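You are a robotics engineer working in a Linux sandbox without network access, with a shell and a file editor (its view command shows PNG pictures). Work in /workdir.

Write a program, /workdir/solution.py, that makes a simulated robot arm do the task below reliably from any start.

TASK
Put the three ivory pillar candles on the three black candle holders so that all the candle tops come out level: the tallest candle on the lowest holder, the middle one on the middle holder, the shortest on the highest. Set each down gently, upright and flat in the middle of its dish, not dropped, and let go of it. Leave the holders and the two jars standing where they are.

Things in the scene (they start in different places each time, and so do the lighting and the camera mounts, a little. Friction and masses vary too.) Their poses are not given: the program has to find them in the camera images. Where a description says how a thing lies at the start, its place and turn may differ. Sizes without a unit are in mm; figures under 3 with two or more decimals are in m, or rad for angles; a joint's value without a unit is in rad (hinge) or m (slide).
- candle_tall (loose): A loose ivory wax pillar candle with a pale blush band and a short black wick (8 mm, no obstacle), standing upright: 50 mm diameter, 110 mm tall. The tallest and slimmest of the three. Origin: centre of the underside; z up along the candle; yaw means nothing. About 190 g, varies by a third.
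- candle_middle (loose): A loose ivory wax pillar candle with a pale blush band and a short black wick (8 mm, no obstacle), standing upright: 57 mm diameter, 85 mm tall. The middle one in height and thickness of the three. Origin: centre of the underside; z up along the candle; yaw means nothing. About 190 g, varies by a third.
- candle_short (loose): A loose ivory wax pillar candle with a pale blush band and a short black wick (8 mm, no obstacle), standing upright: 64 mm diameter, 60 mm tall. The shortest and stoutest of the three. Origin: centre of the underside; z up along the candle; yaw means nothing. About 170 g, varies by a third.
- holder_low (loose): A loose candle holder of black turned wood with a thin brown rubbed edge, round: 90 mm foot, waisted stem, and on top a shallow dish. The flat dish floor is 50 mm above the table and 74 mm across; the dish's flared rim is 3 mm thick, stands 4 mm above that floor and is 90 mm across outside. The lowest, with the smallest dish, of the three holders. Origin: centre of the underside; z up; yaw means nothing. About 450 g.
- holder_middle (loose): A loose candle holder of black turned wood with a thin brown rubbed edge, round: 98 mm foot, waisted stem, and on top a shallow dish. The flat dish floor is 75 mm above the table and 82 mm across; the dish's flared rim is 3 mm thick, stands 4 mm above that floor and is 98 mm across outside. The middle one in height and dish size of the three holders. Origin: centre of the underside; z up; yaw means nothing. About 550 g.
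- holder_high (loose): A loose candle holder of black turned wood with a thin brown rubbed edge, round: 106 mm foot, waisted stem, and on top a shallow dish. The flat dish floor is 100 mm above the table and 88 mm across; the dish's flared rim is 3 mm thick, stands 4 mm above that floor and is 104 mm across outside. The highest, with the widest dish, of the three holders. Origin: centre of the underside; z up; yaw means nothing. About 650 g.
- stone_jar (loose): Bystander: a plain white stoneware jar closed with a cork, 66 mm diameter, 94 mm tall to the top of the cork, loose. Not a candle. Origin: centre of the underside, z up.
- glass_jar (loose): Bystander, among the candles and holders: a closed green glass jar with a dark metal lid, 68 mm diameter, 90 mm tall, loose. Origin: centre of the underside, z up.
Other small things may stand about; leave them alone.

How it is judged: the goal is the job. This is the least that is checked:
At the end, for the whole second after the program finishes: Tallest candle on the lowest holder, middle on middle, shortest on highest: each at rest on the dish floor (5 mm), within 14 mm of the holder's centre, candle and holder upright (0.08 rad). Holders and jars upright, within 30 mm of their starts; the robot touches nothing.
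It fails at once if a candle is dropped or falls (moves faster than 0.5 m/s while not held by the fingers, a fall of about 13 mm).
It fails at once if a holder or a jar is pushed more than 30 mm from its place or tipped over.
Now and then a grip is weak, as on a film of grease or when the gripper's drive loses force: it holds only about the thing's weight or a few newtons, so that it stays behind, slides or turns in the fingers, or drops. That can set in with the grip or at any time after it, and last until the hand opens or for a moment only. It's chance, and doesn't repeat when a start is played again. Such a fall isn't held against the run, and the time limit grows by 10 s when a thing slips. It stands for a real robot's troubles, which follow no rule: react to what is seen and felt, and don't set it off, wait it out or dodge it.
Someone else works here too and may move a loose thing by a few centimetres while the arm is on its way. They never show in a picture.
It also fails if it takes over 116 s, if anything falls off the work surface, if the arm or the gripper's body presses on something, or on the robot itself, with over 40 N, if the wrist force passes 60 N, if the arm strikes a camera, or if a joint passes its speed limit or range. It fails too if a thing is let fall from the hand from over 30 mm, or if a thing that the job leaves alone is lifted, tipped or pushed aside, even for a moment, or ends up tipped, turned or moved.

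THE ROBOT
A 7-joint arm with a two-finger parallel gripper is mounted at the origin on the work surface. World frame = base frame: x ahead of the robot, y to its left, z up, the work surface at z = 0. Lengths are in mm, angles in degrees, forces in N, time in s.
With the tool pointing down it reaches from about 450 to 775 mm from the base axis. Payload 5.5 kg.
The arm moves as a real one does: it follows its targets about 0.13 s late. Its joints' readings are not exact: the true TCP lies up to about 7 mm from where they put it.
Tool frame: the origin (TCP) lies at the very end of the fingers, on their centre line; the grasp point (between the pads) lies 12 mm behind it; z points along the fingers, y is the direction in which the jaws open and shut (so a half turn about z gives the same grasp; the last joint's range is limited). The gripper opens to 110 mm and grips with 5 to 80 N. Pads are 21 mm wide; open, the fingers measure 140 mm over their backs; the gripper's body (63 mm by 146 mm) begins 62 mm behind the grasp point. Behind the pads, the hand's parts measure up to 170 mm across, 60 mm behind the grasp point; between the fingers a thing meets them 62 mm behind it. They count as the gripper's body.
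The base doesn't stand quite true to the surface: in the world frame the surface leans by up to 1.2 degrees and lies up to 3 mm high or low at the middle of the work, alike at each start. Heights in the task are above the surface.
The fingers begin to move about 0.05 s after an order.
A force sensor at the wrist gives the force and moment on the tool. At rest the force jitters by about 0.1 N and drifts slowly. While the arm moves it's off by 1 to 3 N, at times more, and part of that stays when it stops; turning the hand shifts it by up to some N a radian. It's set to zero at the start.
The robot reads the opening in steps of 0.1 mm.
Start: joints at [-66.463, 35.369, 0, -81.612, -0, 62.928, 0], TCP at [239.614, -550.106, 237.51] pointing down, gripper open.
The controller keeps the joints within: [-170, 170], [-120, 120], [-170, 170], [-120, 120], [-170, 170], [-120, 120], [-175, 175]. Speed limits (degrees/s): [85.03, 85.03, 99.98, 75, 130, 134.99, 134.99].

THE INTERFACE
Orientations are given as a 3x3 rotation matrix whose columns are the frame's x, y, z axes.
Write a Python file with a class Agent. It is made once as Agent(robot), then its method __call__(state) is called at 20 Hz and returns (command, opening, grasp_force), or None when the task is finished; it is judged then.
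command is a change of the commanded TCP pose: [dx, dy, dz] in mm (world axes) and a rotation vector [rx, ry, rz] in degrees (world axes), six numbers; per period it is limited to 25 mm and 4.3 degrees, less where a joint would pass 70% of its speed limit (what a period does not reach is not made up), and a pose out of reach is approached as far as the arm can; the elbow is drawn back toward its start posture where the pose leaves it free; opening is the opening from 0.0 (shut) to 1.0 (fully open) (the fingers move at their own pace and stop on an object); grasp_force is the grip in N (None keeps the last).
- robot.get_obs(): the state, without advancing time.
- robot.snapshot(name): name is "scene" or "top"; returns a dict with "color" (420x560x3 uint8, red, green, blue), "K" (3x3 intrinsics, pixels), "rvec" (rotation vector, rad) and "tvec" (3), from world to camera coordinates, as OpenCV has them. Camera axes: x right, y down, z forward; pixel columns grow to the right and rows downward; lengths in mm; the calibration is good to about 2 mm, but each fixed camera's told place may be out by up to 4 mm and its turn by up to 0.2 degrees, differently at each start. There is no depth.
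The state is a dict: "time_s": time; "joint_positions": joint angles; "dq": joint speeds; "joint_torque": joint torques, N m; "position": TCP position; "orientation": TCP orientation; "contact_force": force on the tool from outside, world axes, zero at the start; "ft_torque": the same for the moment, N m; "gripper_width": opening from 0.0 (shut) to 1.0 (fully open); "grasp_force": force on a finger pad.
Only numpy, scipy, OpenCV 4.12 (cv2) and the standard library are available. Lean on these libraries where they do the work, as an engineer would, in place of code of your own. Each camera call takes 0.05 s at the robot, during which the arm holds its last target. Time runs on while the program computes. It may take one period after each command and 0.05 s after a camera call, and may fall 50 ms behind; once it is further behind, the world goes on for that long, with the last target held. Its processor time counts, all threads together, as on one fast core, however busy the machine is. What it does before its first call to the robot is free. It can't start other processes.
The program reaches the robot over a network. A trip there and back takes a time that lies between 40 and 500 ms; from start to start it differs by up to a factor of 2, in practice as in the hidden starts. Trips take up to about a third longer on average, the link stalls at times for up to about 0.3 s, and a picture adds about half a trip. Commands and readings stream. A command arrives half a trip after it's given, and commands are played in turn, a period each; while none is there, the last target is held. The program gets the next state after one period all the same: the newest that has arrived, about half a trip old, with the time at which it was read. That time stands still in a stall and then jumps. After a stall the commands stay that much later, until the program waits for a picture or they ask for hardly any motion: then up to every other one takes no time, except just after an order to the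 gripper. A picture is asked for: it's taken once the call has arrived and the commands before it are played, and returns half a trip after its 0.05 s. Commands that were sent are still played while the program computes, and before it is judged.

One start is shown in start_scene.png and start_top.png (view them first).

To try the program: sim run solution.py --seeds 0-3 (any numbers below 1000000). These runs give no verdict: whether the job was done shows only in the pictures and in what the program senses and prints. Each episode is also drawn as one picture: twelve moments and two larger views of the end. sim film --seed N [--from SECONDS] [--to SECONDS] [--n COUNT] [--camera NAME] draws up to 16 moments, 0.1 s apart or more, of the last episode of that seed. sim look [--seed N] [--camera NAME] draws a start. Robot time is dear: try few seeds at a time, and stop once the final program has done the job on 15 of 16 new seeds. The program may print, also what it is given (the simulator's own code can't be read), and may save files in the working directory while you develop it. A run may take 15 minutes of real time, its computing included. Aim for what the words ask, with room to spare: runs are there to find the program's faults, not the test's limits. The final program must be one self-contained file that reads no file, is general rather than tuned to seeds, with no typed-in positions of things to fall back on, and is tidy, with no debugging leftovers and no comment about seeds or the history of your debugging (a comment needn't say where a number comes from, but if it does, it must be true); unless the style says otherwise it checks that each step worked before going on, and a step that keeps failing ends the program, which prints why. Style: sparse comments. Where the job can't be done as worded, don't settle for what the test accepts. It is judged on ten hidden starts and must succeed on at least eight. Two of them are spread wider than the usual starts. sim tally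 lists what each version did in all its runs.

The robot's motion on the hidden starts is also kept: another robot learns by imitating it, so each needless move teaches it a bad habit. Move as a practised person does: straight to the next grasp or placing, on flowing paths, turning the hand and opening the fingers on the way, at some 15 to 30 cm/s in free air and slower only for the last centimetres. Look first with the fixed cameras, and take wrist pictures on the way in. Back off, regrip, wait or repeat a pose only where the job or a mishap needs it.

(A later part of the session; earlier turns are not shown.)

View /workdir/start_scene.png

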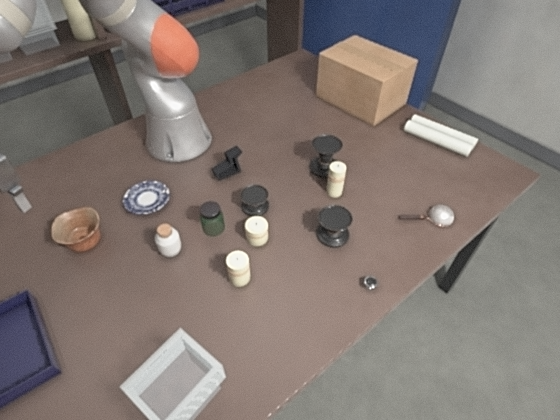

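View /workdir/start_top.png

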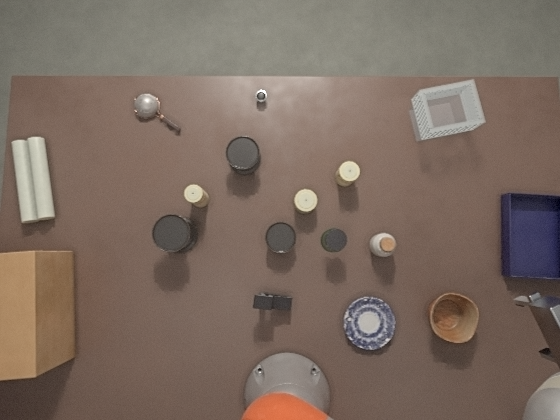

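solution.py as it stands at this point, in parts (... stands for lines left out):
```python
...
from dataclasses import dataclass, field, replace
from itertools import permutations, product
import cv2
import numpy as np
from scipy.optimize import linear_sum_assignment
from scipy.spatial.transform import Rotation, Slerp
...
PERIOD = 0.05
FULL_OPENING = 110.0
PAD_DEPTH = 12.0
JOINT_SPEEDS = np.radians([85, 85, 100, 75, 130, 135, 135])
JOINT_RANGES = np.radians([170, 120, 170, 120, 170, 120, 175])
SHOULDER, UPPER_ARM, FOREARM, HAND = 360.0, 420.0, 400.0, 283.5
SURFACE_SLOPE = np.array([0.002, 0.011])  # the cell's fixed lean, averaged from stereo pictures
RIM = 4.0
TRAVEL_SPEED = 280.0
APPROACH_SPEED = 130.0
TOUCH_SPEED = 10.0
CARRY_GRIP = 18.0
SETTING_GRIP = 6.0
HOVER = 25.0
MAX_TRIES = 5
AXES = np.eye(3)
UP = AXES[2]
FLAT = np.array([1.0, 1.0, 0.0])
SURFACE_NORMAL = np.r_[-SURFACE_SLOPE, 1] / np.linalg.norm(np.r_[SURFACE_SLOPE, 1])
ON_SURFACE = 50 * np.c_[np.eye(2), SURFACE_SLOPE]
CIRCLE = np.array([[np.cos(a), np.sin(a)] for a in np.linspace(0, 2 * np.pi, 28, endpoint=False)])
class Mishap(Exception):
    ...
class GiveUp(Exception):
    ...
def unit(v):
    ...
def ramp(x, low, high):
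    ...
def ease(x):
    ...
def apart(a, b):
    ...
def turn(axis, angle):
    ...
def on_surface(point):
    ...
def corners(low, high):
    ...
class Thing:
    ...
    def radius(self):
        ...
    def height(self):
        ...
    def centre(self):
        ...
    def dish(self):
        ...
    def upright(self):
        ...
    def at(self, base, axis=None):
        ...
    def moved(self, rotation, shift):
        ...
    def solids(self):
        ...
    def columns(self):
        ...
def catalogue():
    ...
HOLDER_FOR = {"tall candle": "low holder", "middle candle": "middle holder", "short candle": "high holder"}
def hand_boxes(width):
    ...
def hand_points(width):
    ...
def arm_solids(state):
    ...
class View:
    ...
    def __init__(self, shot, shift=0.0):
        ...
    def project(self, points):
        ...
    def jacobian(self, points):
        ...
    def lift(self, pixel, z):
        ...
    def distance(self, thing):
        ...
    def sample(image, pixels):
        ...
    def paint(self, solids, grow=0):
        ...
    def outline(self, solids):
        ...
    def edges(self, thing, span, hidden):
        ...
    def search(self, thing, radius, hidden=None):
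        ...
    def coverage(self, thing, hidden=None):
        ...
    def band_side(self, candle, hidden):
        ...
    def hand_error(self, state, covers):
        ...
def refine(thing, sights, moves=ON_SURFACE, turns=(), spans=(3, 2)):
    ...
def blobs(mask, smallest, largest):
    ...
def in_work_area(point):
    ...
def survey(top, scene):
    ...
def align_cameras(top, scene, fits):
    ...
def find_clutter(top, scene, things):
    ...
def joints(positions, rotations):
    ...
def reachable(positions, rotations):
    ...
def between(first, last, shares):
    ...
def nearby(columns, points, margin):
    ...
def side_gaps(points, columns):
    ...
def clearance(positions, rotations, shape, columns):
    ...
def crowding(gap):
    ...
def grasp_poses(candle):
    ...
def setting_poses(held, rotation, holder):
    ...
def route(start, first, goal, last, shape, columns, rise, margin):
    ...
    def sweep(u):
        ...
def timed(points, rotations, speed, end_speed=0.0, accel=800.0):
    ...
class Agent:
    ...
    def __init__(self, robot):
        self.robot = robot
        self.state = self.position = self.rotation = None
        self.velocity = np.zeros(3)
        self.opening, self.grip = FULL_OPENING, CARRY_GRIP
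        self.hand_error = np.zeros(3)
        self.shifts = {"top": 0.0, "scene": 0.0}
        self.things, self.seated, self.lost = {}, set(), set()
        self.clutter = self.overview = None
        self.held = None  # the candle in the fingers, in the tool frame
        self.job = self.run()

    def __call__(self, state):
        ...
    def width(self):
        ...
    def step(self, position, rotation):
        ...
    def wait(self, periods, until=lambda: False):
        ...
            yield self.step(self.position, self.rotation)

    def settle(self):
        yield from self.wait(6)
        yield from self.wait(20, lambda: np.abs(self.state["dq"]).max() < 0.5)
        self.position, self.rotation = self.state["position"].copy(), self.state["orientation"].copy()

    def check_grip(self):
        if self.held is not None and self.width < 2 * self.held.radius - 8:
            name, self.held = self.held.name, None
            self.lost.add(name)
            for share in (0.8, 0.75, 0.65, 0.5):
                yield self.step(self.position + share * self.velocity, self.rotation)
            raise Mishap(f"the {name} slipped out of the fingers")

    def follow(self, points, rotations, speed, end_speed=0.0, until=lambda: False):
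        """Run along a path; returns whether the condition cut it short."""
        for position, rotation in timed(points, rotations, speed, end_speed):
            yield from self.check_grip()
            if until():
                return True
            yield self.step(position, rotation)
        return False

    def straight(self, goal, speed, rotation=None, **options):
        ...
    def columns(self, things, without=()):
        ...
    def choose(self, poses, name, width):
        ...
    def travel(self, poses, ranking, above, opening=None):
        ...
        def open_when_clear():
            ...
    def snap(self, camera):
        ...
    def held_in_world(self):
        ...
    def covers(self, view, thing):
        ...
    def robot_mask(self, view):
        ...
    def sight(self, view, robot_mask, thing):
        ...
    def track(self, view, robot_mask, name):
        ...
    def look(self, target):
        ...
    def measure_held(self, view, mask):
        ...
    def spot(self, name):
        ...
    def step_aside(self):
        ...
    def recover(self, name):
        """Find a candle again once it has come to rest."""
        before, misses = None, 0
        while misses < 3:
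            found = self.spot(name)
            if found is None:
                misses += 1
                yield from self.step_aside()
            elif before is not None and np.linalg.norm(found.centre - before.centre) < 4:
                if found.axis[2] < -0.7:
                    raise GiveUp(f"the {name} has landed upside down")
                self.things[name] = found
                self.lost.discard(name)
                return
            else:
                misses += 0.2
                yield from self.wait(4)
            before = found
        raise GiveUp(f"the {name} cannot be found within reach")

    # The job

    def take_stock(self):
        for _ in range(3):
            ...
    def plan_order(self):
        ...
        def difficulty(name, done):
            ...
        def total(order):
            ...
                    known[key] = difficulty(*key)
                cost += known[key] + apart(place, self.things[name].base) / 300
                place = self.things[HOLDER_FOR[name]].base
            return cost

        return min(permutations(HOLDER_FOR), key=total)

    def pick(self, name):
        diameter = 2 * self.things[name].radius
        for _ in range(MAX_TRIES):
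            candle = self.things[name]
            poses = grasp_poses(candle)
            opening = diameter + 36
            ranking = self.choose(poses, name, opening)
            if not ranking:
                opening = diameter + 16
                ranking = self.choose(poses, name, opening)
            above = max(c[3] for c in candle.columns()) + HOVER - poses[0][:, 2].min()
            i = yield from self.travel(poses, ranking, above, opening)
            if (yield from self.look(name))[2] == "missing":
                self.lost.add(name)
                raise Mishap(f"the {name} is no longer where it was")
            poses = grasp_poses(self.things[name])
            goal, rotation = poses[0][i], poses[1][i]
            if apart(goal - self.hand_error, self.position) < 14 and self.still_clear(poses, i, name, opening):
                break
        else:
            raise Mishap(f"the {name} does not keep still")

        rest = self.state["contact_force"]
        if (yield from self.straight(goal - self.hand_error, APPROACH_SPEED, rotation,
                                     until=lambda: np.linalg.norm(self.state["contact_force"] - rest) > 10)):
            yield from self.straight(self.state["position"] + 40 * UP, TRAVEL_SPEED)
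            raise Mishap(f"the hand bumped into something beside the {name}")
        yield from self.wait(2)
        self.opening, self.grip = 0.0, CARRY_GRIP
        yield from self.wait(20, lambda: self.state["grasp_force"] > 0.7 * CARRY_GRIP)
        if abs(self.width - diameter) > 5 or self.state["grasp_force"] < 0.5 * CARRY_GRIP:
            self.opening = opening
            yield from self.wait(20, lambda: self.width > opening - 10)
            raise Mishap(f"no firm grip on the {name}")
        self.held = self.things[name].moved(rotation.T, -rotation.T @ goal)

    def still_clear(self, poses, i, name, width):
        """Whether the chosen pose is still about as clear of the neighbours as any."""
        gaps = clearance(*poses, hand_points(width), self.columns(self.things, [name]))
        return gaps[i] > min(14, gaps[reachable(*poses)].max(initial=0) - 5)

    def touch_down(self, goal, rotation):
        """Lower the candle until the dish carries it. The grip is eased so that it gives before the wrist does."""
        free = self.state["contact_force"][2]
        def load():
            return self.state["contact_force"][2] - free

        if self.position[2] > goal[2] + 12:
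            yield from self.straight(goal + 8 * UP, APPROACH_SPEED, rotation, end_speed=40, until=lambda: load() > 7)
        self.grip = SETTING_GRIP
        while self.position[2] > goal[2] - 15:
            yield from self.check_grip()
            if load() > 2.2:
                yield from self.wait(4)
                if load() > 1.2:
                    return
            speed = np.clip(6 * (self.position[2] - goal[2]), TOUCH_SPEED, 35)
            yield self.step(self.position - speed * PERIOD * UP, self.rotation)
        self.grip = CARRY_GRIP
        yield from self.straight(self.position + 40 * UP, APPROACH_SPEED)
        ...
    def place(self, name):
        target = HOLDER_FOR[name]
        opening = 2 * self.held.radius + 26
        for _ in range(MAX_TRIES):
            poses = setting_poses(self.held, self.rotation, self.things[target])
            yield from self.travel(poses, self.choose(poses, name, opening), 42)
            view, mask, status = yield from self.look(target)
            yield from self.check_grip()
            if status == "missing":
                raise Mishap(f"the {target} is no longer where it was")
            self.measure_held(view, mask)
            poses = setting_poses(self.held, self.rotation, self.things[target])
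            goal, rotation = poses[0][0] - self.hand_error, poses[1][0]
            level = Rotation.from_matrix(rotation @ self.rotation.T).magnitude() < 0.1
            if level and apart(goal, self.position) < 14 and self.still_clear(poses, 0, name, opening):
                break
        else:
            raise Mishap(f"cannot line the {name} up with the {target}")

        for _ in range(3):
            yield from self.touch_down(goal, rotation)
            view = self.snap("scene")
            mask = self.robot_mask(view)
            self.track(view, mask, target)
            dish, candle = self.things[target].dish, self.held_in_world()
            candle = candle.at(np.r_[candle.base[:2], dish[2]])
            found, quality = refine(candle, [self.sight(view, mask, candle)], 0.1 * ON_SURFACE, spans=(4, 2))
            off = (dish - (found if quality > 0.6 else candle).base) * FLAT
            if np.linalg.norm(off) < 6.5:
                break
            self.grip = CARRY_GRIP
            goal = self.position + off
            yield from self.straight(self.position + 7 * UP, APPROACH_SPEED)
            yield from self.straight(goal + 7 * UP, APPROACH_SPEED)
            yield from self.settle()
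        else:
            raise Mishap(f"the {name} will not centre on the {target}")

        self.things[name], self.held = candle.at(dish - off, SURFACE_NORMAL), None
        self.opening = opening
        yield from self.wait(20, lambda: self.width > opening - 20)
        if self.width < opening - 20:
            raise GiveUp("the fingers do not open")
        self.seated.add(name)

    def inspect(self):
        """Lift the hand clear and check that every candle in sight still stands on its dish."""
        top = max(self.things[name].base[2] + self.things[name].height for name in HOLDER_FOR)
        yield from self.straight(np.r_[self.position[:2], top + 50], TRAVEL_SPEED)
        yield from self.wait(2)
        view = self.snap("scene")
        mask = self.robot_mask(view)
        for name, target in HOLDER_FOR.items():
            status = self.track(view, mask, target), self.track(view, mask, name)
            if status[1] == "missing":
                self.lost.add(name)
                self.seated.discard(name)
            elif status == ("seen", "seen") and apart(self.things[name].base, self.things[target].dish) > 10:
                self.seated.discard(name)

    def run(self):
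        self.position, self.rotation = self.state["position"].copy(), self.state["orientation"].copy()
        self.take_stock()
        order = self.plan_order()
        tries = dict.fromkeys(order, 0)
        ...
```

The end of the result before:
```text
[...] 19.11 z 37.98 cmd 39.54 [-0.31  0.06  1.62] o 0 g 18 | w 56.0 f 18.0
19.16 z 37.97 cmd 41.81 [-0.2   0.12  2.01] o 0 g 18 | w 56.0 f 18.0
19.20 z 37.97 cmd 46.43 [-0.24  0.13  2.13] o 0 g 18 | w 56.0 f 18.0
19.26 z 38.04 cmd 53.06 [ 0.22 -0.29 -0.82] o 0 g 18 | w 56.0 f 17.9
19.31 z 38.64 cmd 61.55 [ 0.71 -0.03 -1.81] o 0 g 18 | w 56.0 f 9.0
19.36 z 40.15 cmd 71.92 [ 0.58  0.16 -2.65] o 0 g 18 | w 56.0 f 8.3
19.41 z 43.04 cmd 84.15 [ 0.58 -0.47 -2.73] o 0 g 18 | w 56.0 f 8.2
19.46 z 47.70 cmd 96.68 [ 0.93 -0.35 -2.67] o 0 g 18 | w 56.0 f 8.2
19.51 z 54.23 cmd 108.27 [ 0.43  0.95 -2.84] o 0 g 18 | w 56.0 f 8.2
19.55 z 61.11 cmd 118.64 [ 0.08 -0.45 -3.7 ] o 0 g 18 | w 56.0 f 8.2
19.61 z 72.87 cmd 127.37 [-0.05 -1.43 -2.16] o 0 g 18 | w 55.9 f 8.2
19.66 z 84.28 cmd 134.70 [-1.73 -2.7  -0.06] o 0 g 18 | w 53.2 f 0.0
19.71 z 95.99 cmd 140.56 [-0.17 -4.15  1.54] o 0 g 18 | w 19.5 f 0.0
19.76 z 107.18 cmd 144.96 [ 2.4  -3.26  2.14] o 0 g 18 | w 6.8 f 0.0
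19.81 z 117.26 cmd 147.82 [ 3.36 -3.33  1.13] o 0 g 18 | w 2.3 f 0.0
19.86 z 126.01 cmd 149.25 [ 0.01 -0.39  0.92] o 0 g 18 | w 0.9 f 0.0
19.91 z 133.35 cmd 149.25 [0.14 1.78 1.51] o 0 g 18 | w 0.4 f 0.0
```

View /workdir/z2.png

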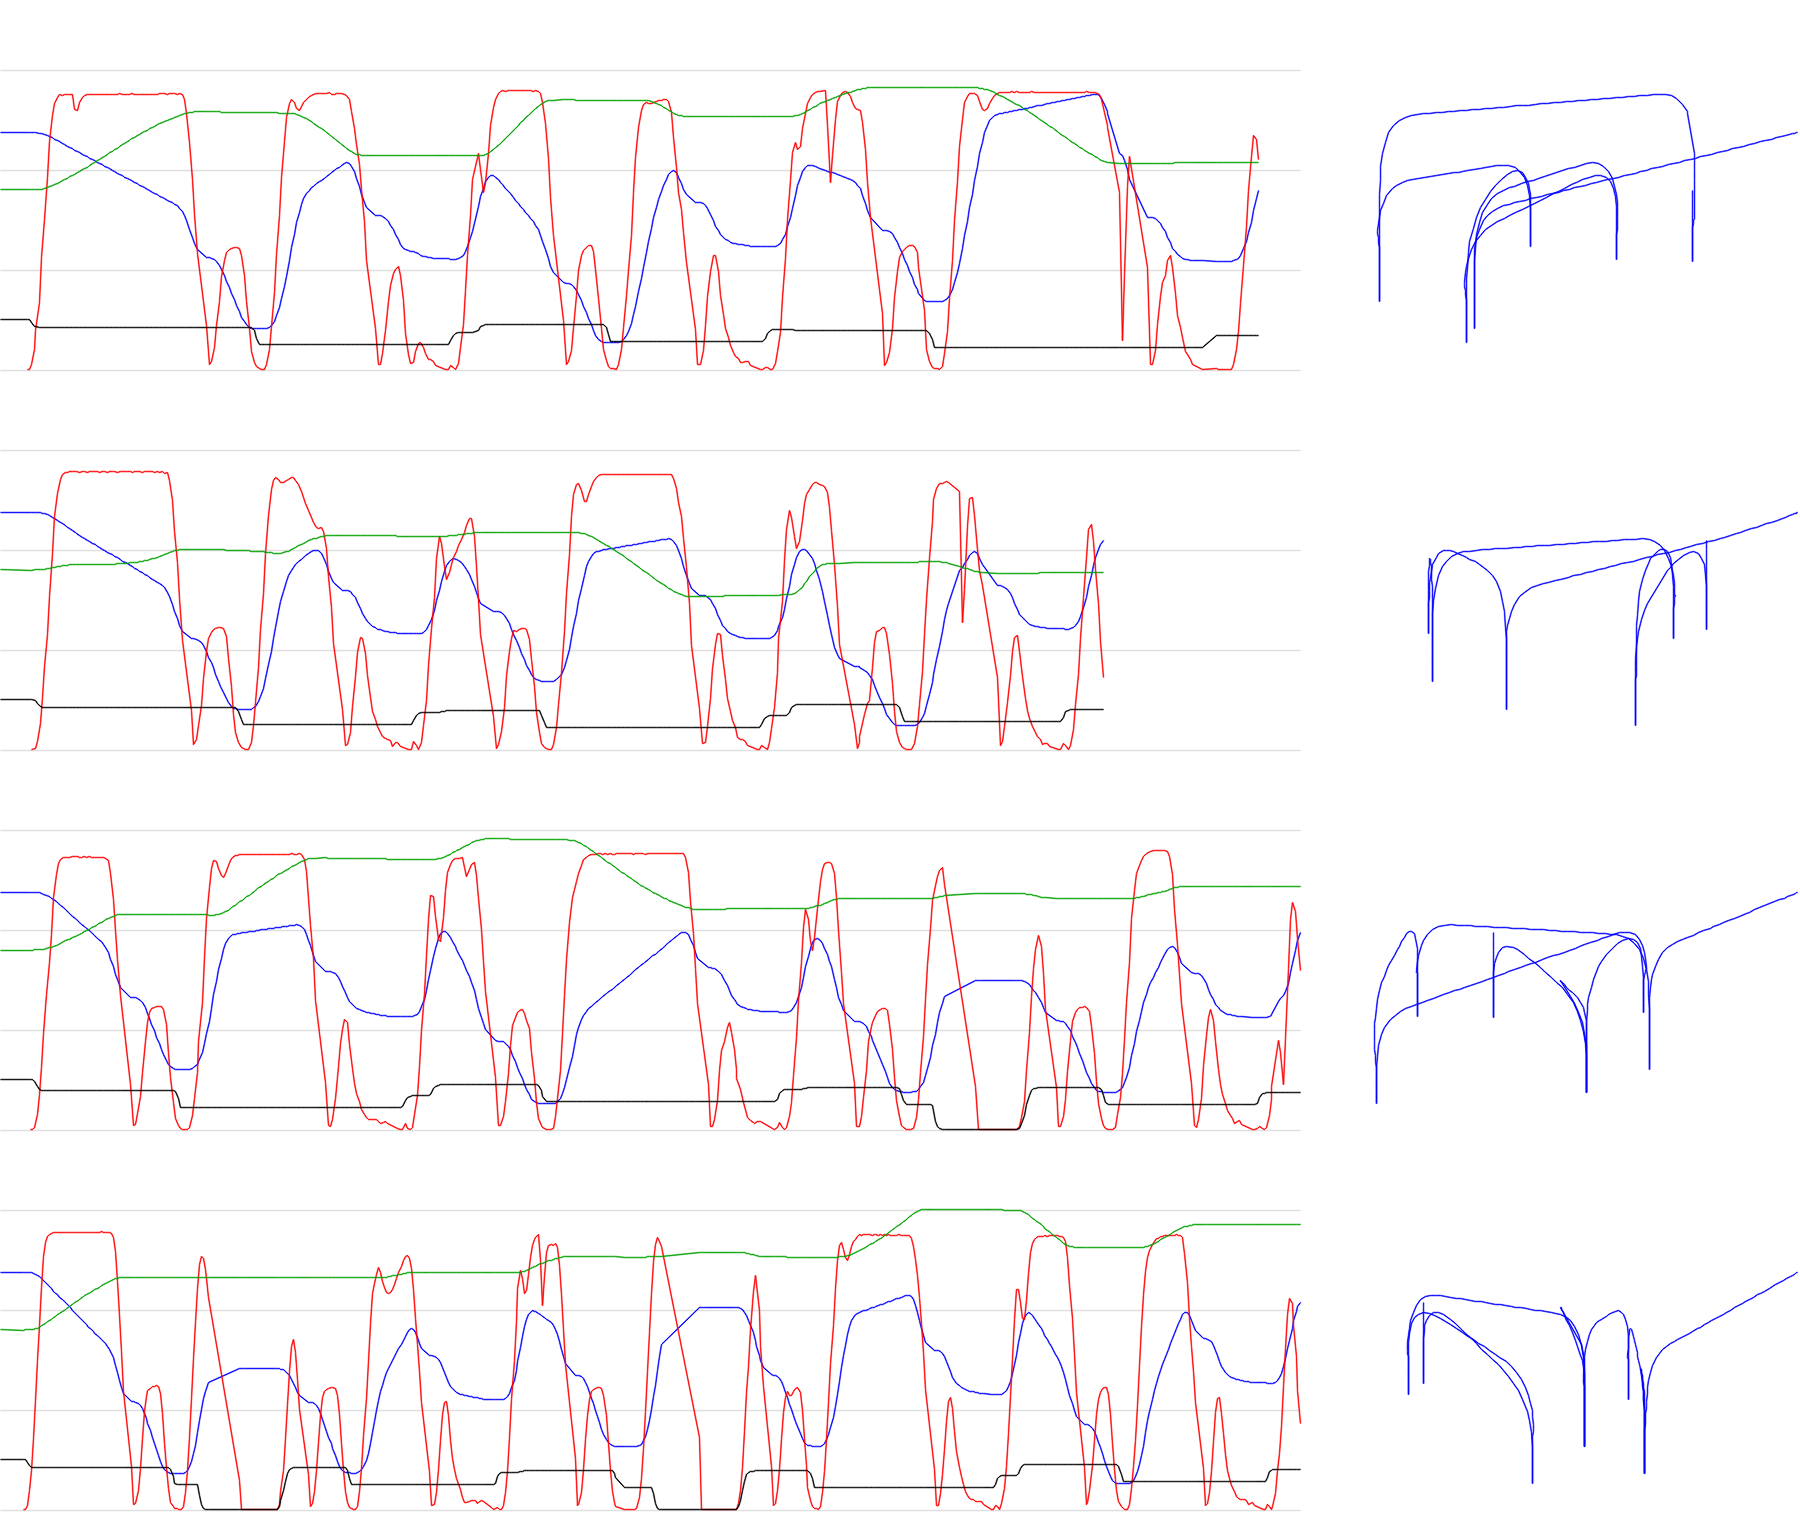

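```bash
cd /workdir; python3 - <<'E'
s=open('solution.py').read()
def rep(a,b):
    global s
    assert s.count(a)==1,a
    s=s.replace(a,b)
a=s.index("    def check_grip(self):");b=s.index("    def follow(")
s=s[:a]+'''    def open_fingers(self, opening):
        self.opening, self.held = opening, None
        yield from self.wait(30, lambda: self.width > opening - 18)
        if self.width < opening - 18:
            raise GiveUp("the fingers do not open")

    def check_grip(self):
        """Stop if the candle is gone; put it back if the grip fades while it has barely been lifted."""
        if self.held is None:
            return
        name, diameter = self.held.name, 2 * self.held.radius
        if self.width < diameter - 8:
            self.held = None
            self.lost.add(name)
            for share in (0.8, 0.75, 0.65, 0.5):
                yield self.step(self.position + share * self.velocity, self.rotation)
            raise Mishap(f"the {name} slipped out of the fingers")
        if self.pickup is not None and np.linalg.norm(self.position - self.pickup) > 28:
            self.pickup = None
        if self.pickup is not None and self.state["grasp_force"] < 0.6 * CARRY_GRIP:
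            back, self.pickup, self.grip = self.pickup, None, SETTING_GRIP
            yield from self.straight(back, APPROACH_SPEED)
            yield from self.wait(3)
            yield from self.open_fingers(diameter + 26)
            raise Mishap(f"the grip on the {name} went weak")

'''+s[b:]
rep("        self.held = None  # the candle in the fingers, in the tool frame\n","        self.held = None  # the candle in the fingers, in the tool frame\n        self.pickup = None  # where it was taken, until it has been lifted clear\n")
rep('''        self.things[name], self.held = candle.at(dish - off, SURFACE_NORMAL), None
        self.opening = opening
        yield from self.wait(20, lambda: self.width > opening - 20)
        if self.width < opening - 20:
            raise GiveUp("the fingers do not open")
''','''        self.things[name] = candle.at(dish - off, SURFACE_NORMAL)
        yield from self.open_fingers(opening)
''')
rep('''    def pick(self, name):
        diameter''','''    def reach_for(self, name):
        """Bring the open fingers around a candle."""
        diameter''')
a=s.index("        yield from self.wait(2)\n        self.opening, self.grip = 0.0");b=s.index("    def still_clear")
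s=s[:a]+'''        yield from self.wait(2)

    def pick(self, name):
        diameter = 2 * self.things[name].radius
        if np.linalg.norm(grasp_poses(self.things[name])[0] - self.hand_error - self.position, axis=1).min() > 2:
            yield from self.reach_for(name)
        self.opening, self.grip = 0.0, CARRY_GRIP
        yield from self.wait(20, lambda: self.state["grasp_force"] > 0.7 * CARRY_GRIP)
        if abs(self.width - diameter) > 5:
            yield from self.open_fingers(diameter + 36)
            yield from self.straight(self.position + (self.things[name].height + HOVER) * UP, TRAVEL_SPEED)
            self.lost.add(name)
            raise Mishap(f"the fingers missed the {name}")
        self.held = self.things[name].moved(self.rotation.T, -self.rotation.T @ (self.position + self.hand_error))
        self.pickup = self.position

'''+s[b:]
rep('''        before, misses = None, 0
        while''','''        yield from self.wait(4)
        view, before, misses = self.snap("scene"), self.things[name], 0
        found, quality = refine(before, [self.sight(view, self.robot_mask(view), before)])
        if quality > 0.7 and before.upright and apart(found.base, before.base) < 8:
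            self.things[name] = found
            self.lost.discard(name)
            return
        while''')
open('solution.py','w').write(s)
E
cat > drop.py <<'E'

_B=Agent
class Agent(_B):
    n=0; done=False
    def __call__(s,st):
        c=super().__call__(st)
        if c is None: return c
        if s.held is not None and not s.done and s.pickup is None and len(s.seated)==WHICH and apart(st['position'],s.things[s.held.name].base)>DIST and \
           side_gaps(st['position']+8*s.velocity*FLAT,s.columns(s.things,[s.held.name])).min()>50: s.done=True; s.n=4; s.p('FORCED DROP',st['position'])
        if s.n: s.n-=1; return c[0],(2*s.things[[n for n in s.things if n in HOLDER_FOR and s.held and n==s.held.name][0]].radius+8)/110 if s.held else 0,c[2]
        return c
E
cat > gd.sh <<'E'
cd /workdir; (cat solution.py dbg.py; echo "WHICH,DIST=$2,$3"; cat drop.py) > devdrop.py; sim run devdrop.py --seeds $1
E
sh gd.sh 8-9 0 30
```

```text
seed 8: ran (24.61 s, 0.23 s of it while the program computed)
  peaks (forces smoothed over 0.04 s; joint_speed as a share of its limit): {'wrist_N': 11.87, 'joint_speed': 0.6}; upsets: ['candle_tall was moved 16 mm at 2.4 s']
  printed:
    3.02    track tall candle seen 16.0
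    3.02 look tall candle seen q 0.52 herr [-1.8 -5.8  0. ] lag [-0.2  0.   0.8]
    3.59 look tall candle seen q 0.85 herr [-2.  -7.4 -0.2] lag [-0.2 -0.3  0.4]
    4.74 picked tall candle 49.4 [ 595.5 -257.1   61.4]
    6.42 look low holder seen q 0.71 herr [-2.2 -4.1  0.6] lag [0.  0.1 0.8]
    6.42    held q 0.81 n 1 [0.3 0.3 1.4] [0. 0.] 
    7.68    touch dz -2.0 peak 14.6 now 13.7 took 1.25
    8.05 PLACED tall candle q 0.87 off [ 3.7 -1. ]
    9.82 look middle candle seen q 0.82 herr [-0.4 -3.6 -0.4] lag [-0.2  0.   0.8]
    10.98 picked middle candle 56.2 [ 547.3 -167.8   37.5]
    14.02 look middle holder seen q 0.66 herr [ 4.  2. -1.] lag [-0.1 -0.2  0.7]
    14.02    held q 0.79 n 1 [0.1 0.2 0.1] [0. 0.] 
    15.43    touch dz -2.5 peak 13.3 now 13.3 took 1.40
    15.82 PLACED middle candle q 0.92 off [ 1.7 -1.2]
    17.77 look short candle seen q 0.83 herr [ 1.3  0.2 -0.4] lag [-0.1 -0.   0.2]
    18.83 picked short candle 62.8 [423.4  99.9  26.5]
    20.92 look high holder seen q 0.74 herr [ 2.1 -3.7 -1.6] lag [-0.1 -0.  -0.1]
    20.92    held q 0.69 n 6 [-0.6  0.9 -6.3] [ 0. -0.] 
    21.92    touch dz 1.3 peak 12.6 now 12.5 took 1.00
    22.30 PLACED short candle q 0.76 off [-0.1  1.6]
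    All three candles stand on their holders.
    log 5
seed 9: ran (22.91 s, 0.25 s of it while the program computed)
  peaks (forces smoothed over 0.04 s; joint_speed as a share of its limit): {'wrist_N': 12.79, 'joint_speed': 0.56}; upsets: ['candle_tall was moved 22 mm at 8.1 s']
  printed:
    2.33 look short candle seen q 0.93 herr [-1.2 -3.4  0.3] lag [-0.2  0.1  1. ]
    3.33 picked short candle 63.6 [ 512.9 -403.9   20.3]
    5.01 look high holder seen q 0.83 herr [-0.9 -2.8 -0. ] lag [-0.2 -0.   1.1]
    5.01    held q 0.96 n 1 [-0.2  0.1  1.1] [0. 0.] 
    6.41    touch dz -3.4 peak 14.2 now 14.3 took 1.40
    6.69 PLACED short candle q 0.99 off [ 3.1 -0.4]
    8.62    track tall candle seen 21.7
    8.62 look tall candle seen q 0.53 herr [ 0.7 -1.6 -0.5] lag [-0.3 -0.1  0.9]
    9.20 look tall candle seen q 0.91 herr [ 2.9 -1.4 -1. ] lag [0.6 0.2 0.6]
    10.31 picked tall candle 49.1 [697.2 -35.   64.9]
    12.49 look low holder seen q 0.73 herr [ 1.8  0.9 -0.4] lag [-0.1 -0.   0.7]
    12.49    held q 0.97 n 1 [-0.3  0.8  4.7] [-0.  0.] 
    13.44    touch dz 0.7 peak 3.1 now 2.8 took 0.95
    13.72 PLACED tall candle q 0.93 off [ 2.6 -0.9]
    15.53 look middle candle seen q 0.91 herr [2.  3.6 0.8] lag [-0.1 -0.2  1. ]
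    16.62 picked middle candle 56.5 [387.4 363.3  42. ]
    19.12 look middle holder seen q 0.85 herr [ 2.3  0.2 -0.6] lag [-0.3 -0.   1. ]
    19.12    held q 0.89 n 1 [ 0.5  0.2 -2.1] [ 0. -0.] 
    20.27    touch dz -0.9 peak 15.5 now 14.6 took 1.15
    20.56 PLACED middle candle q 0.93 off [ 1.5 -0.3]
    All three candles stand on their holders.
    log 6
seed 8 drawn, picture: /workdir/pics/film_24_8.png
seed 9 drawn, picture: /workdir/pics/film_24_9.png
2 run
```

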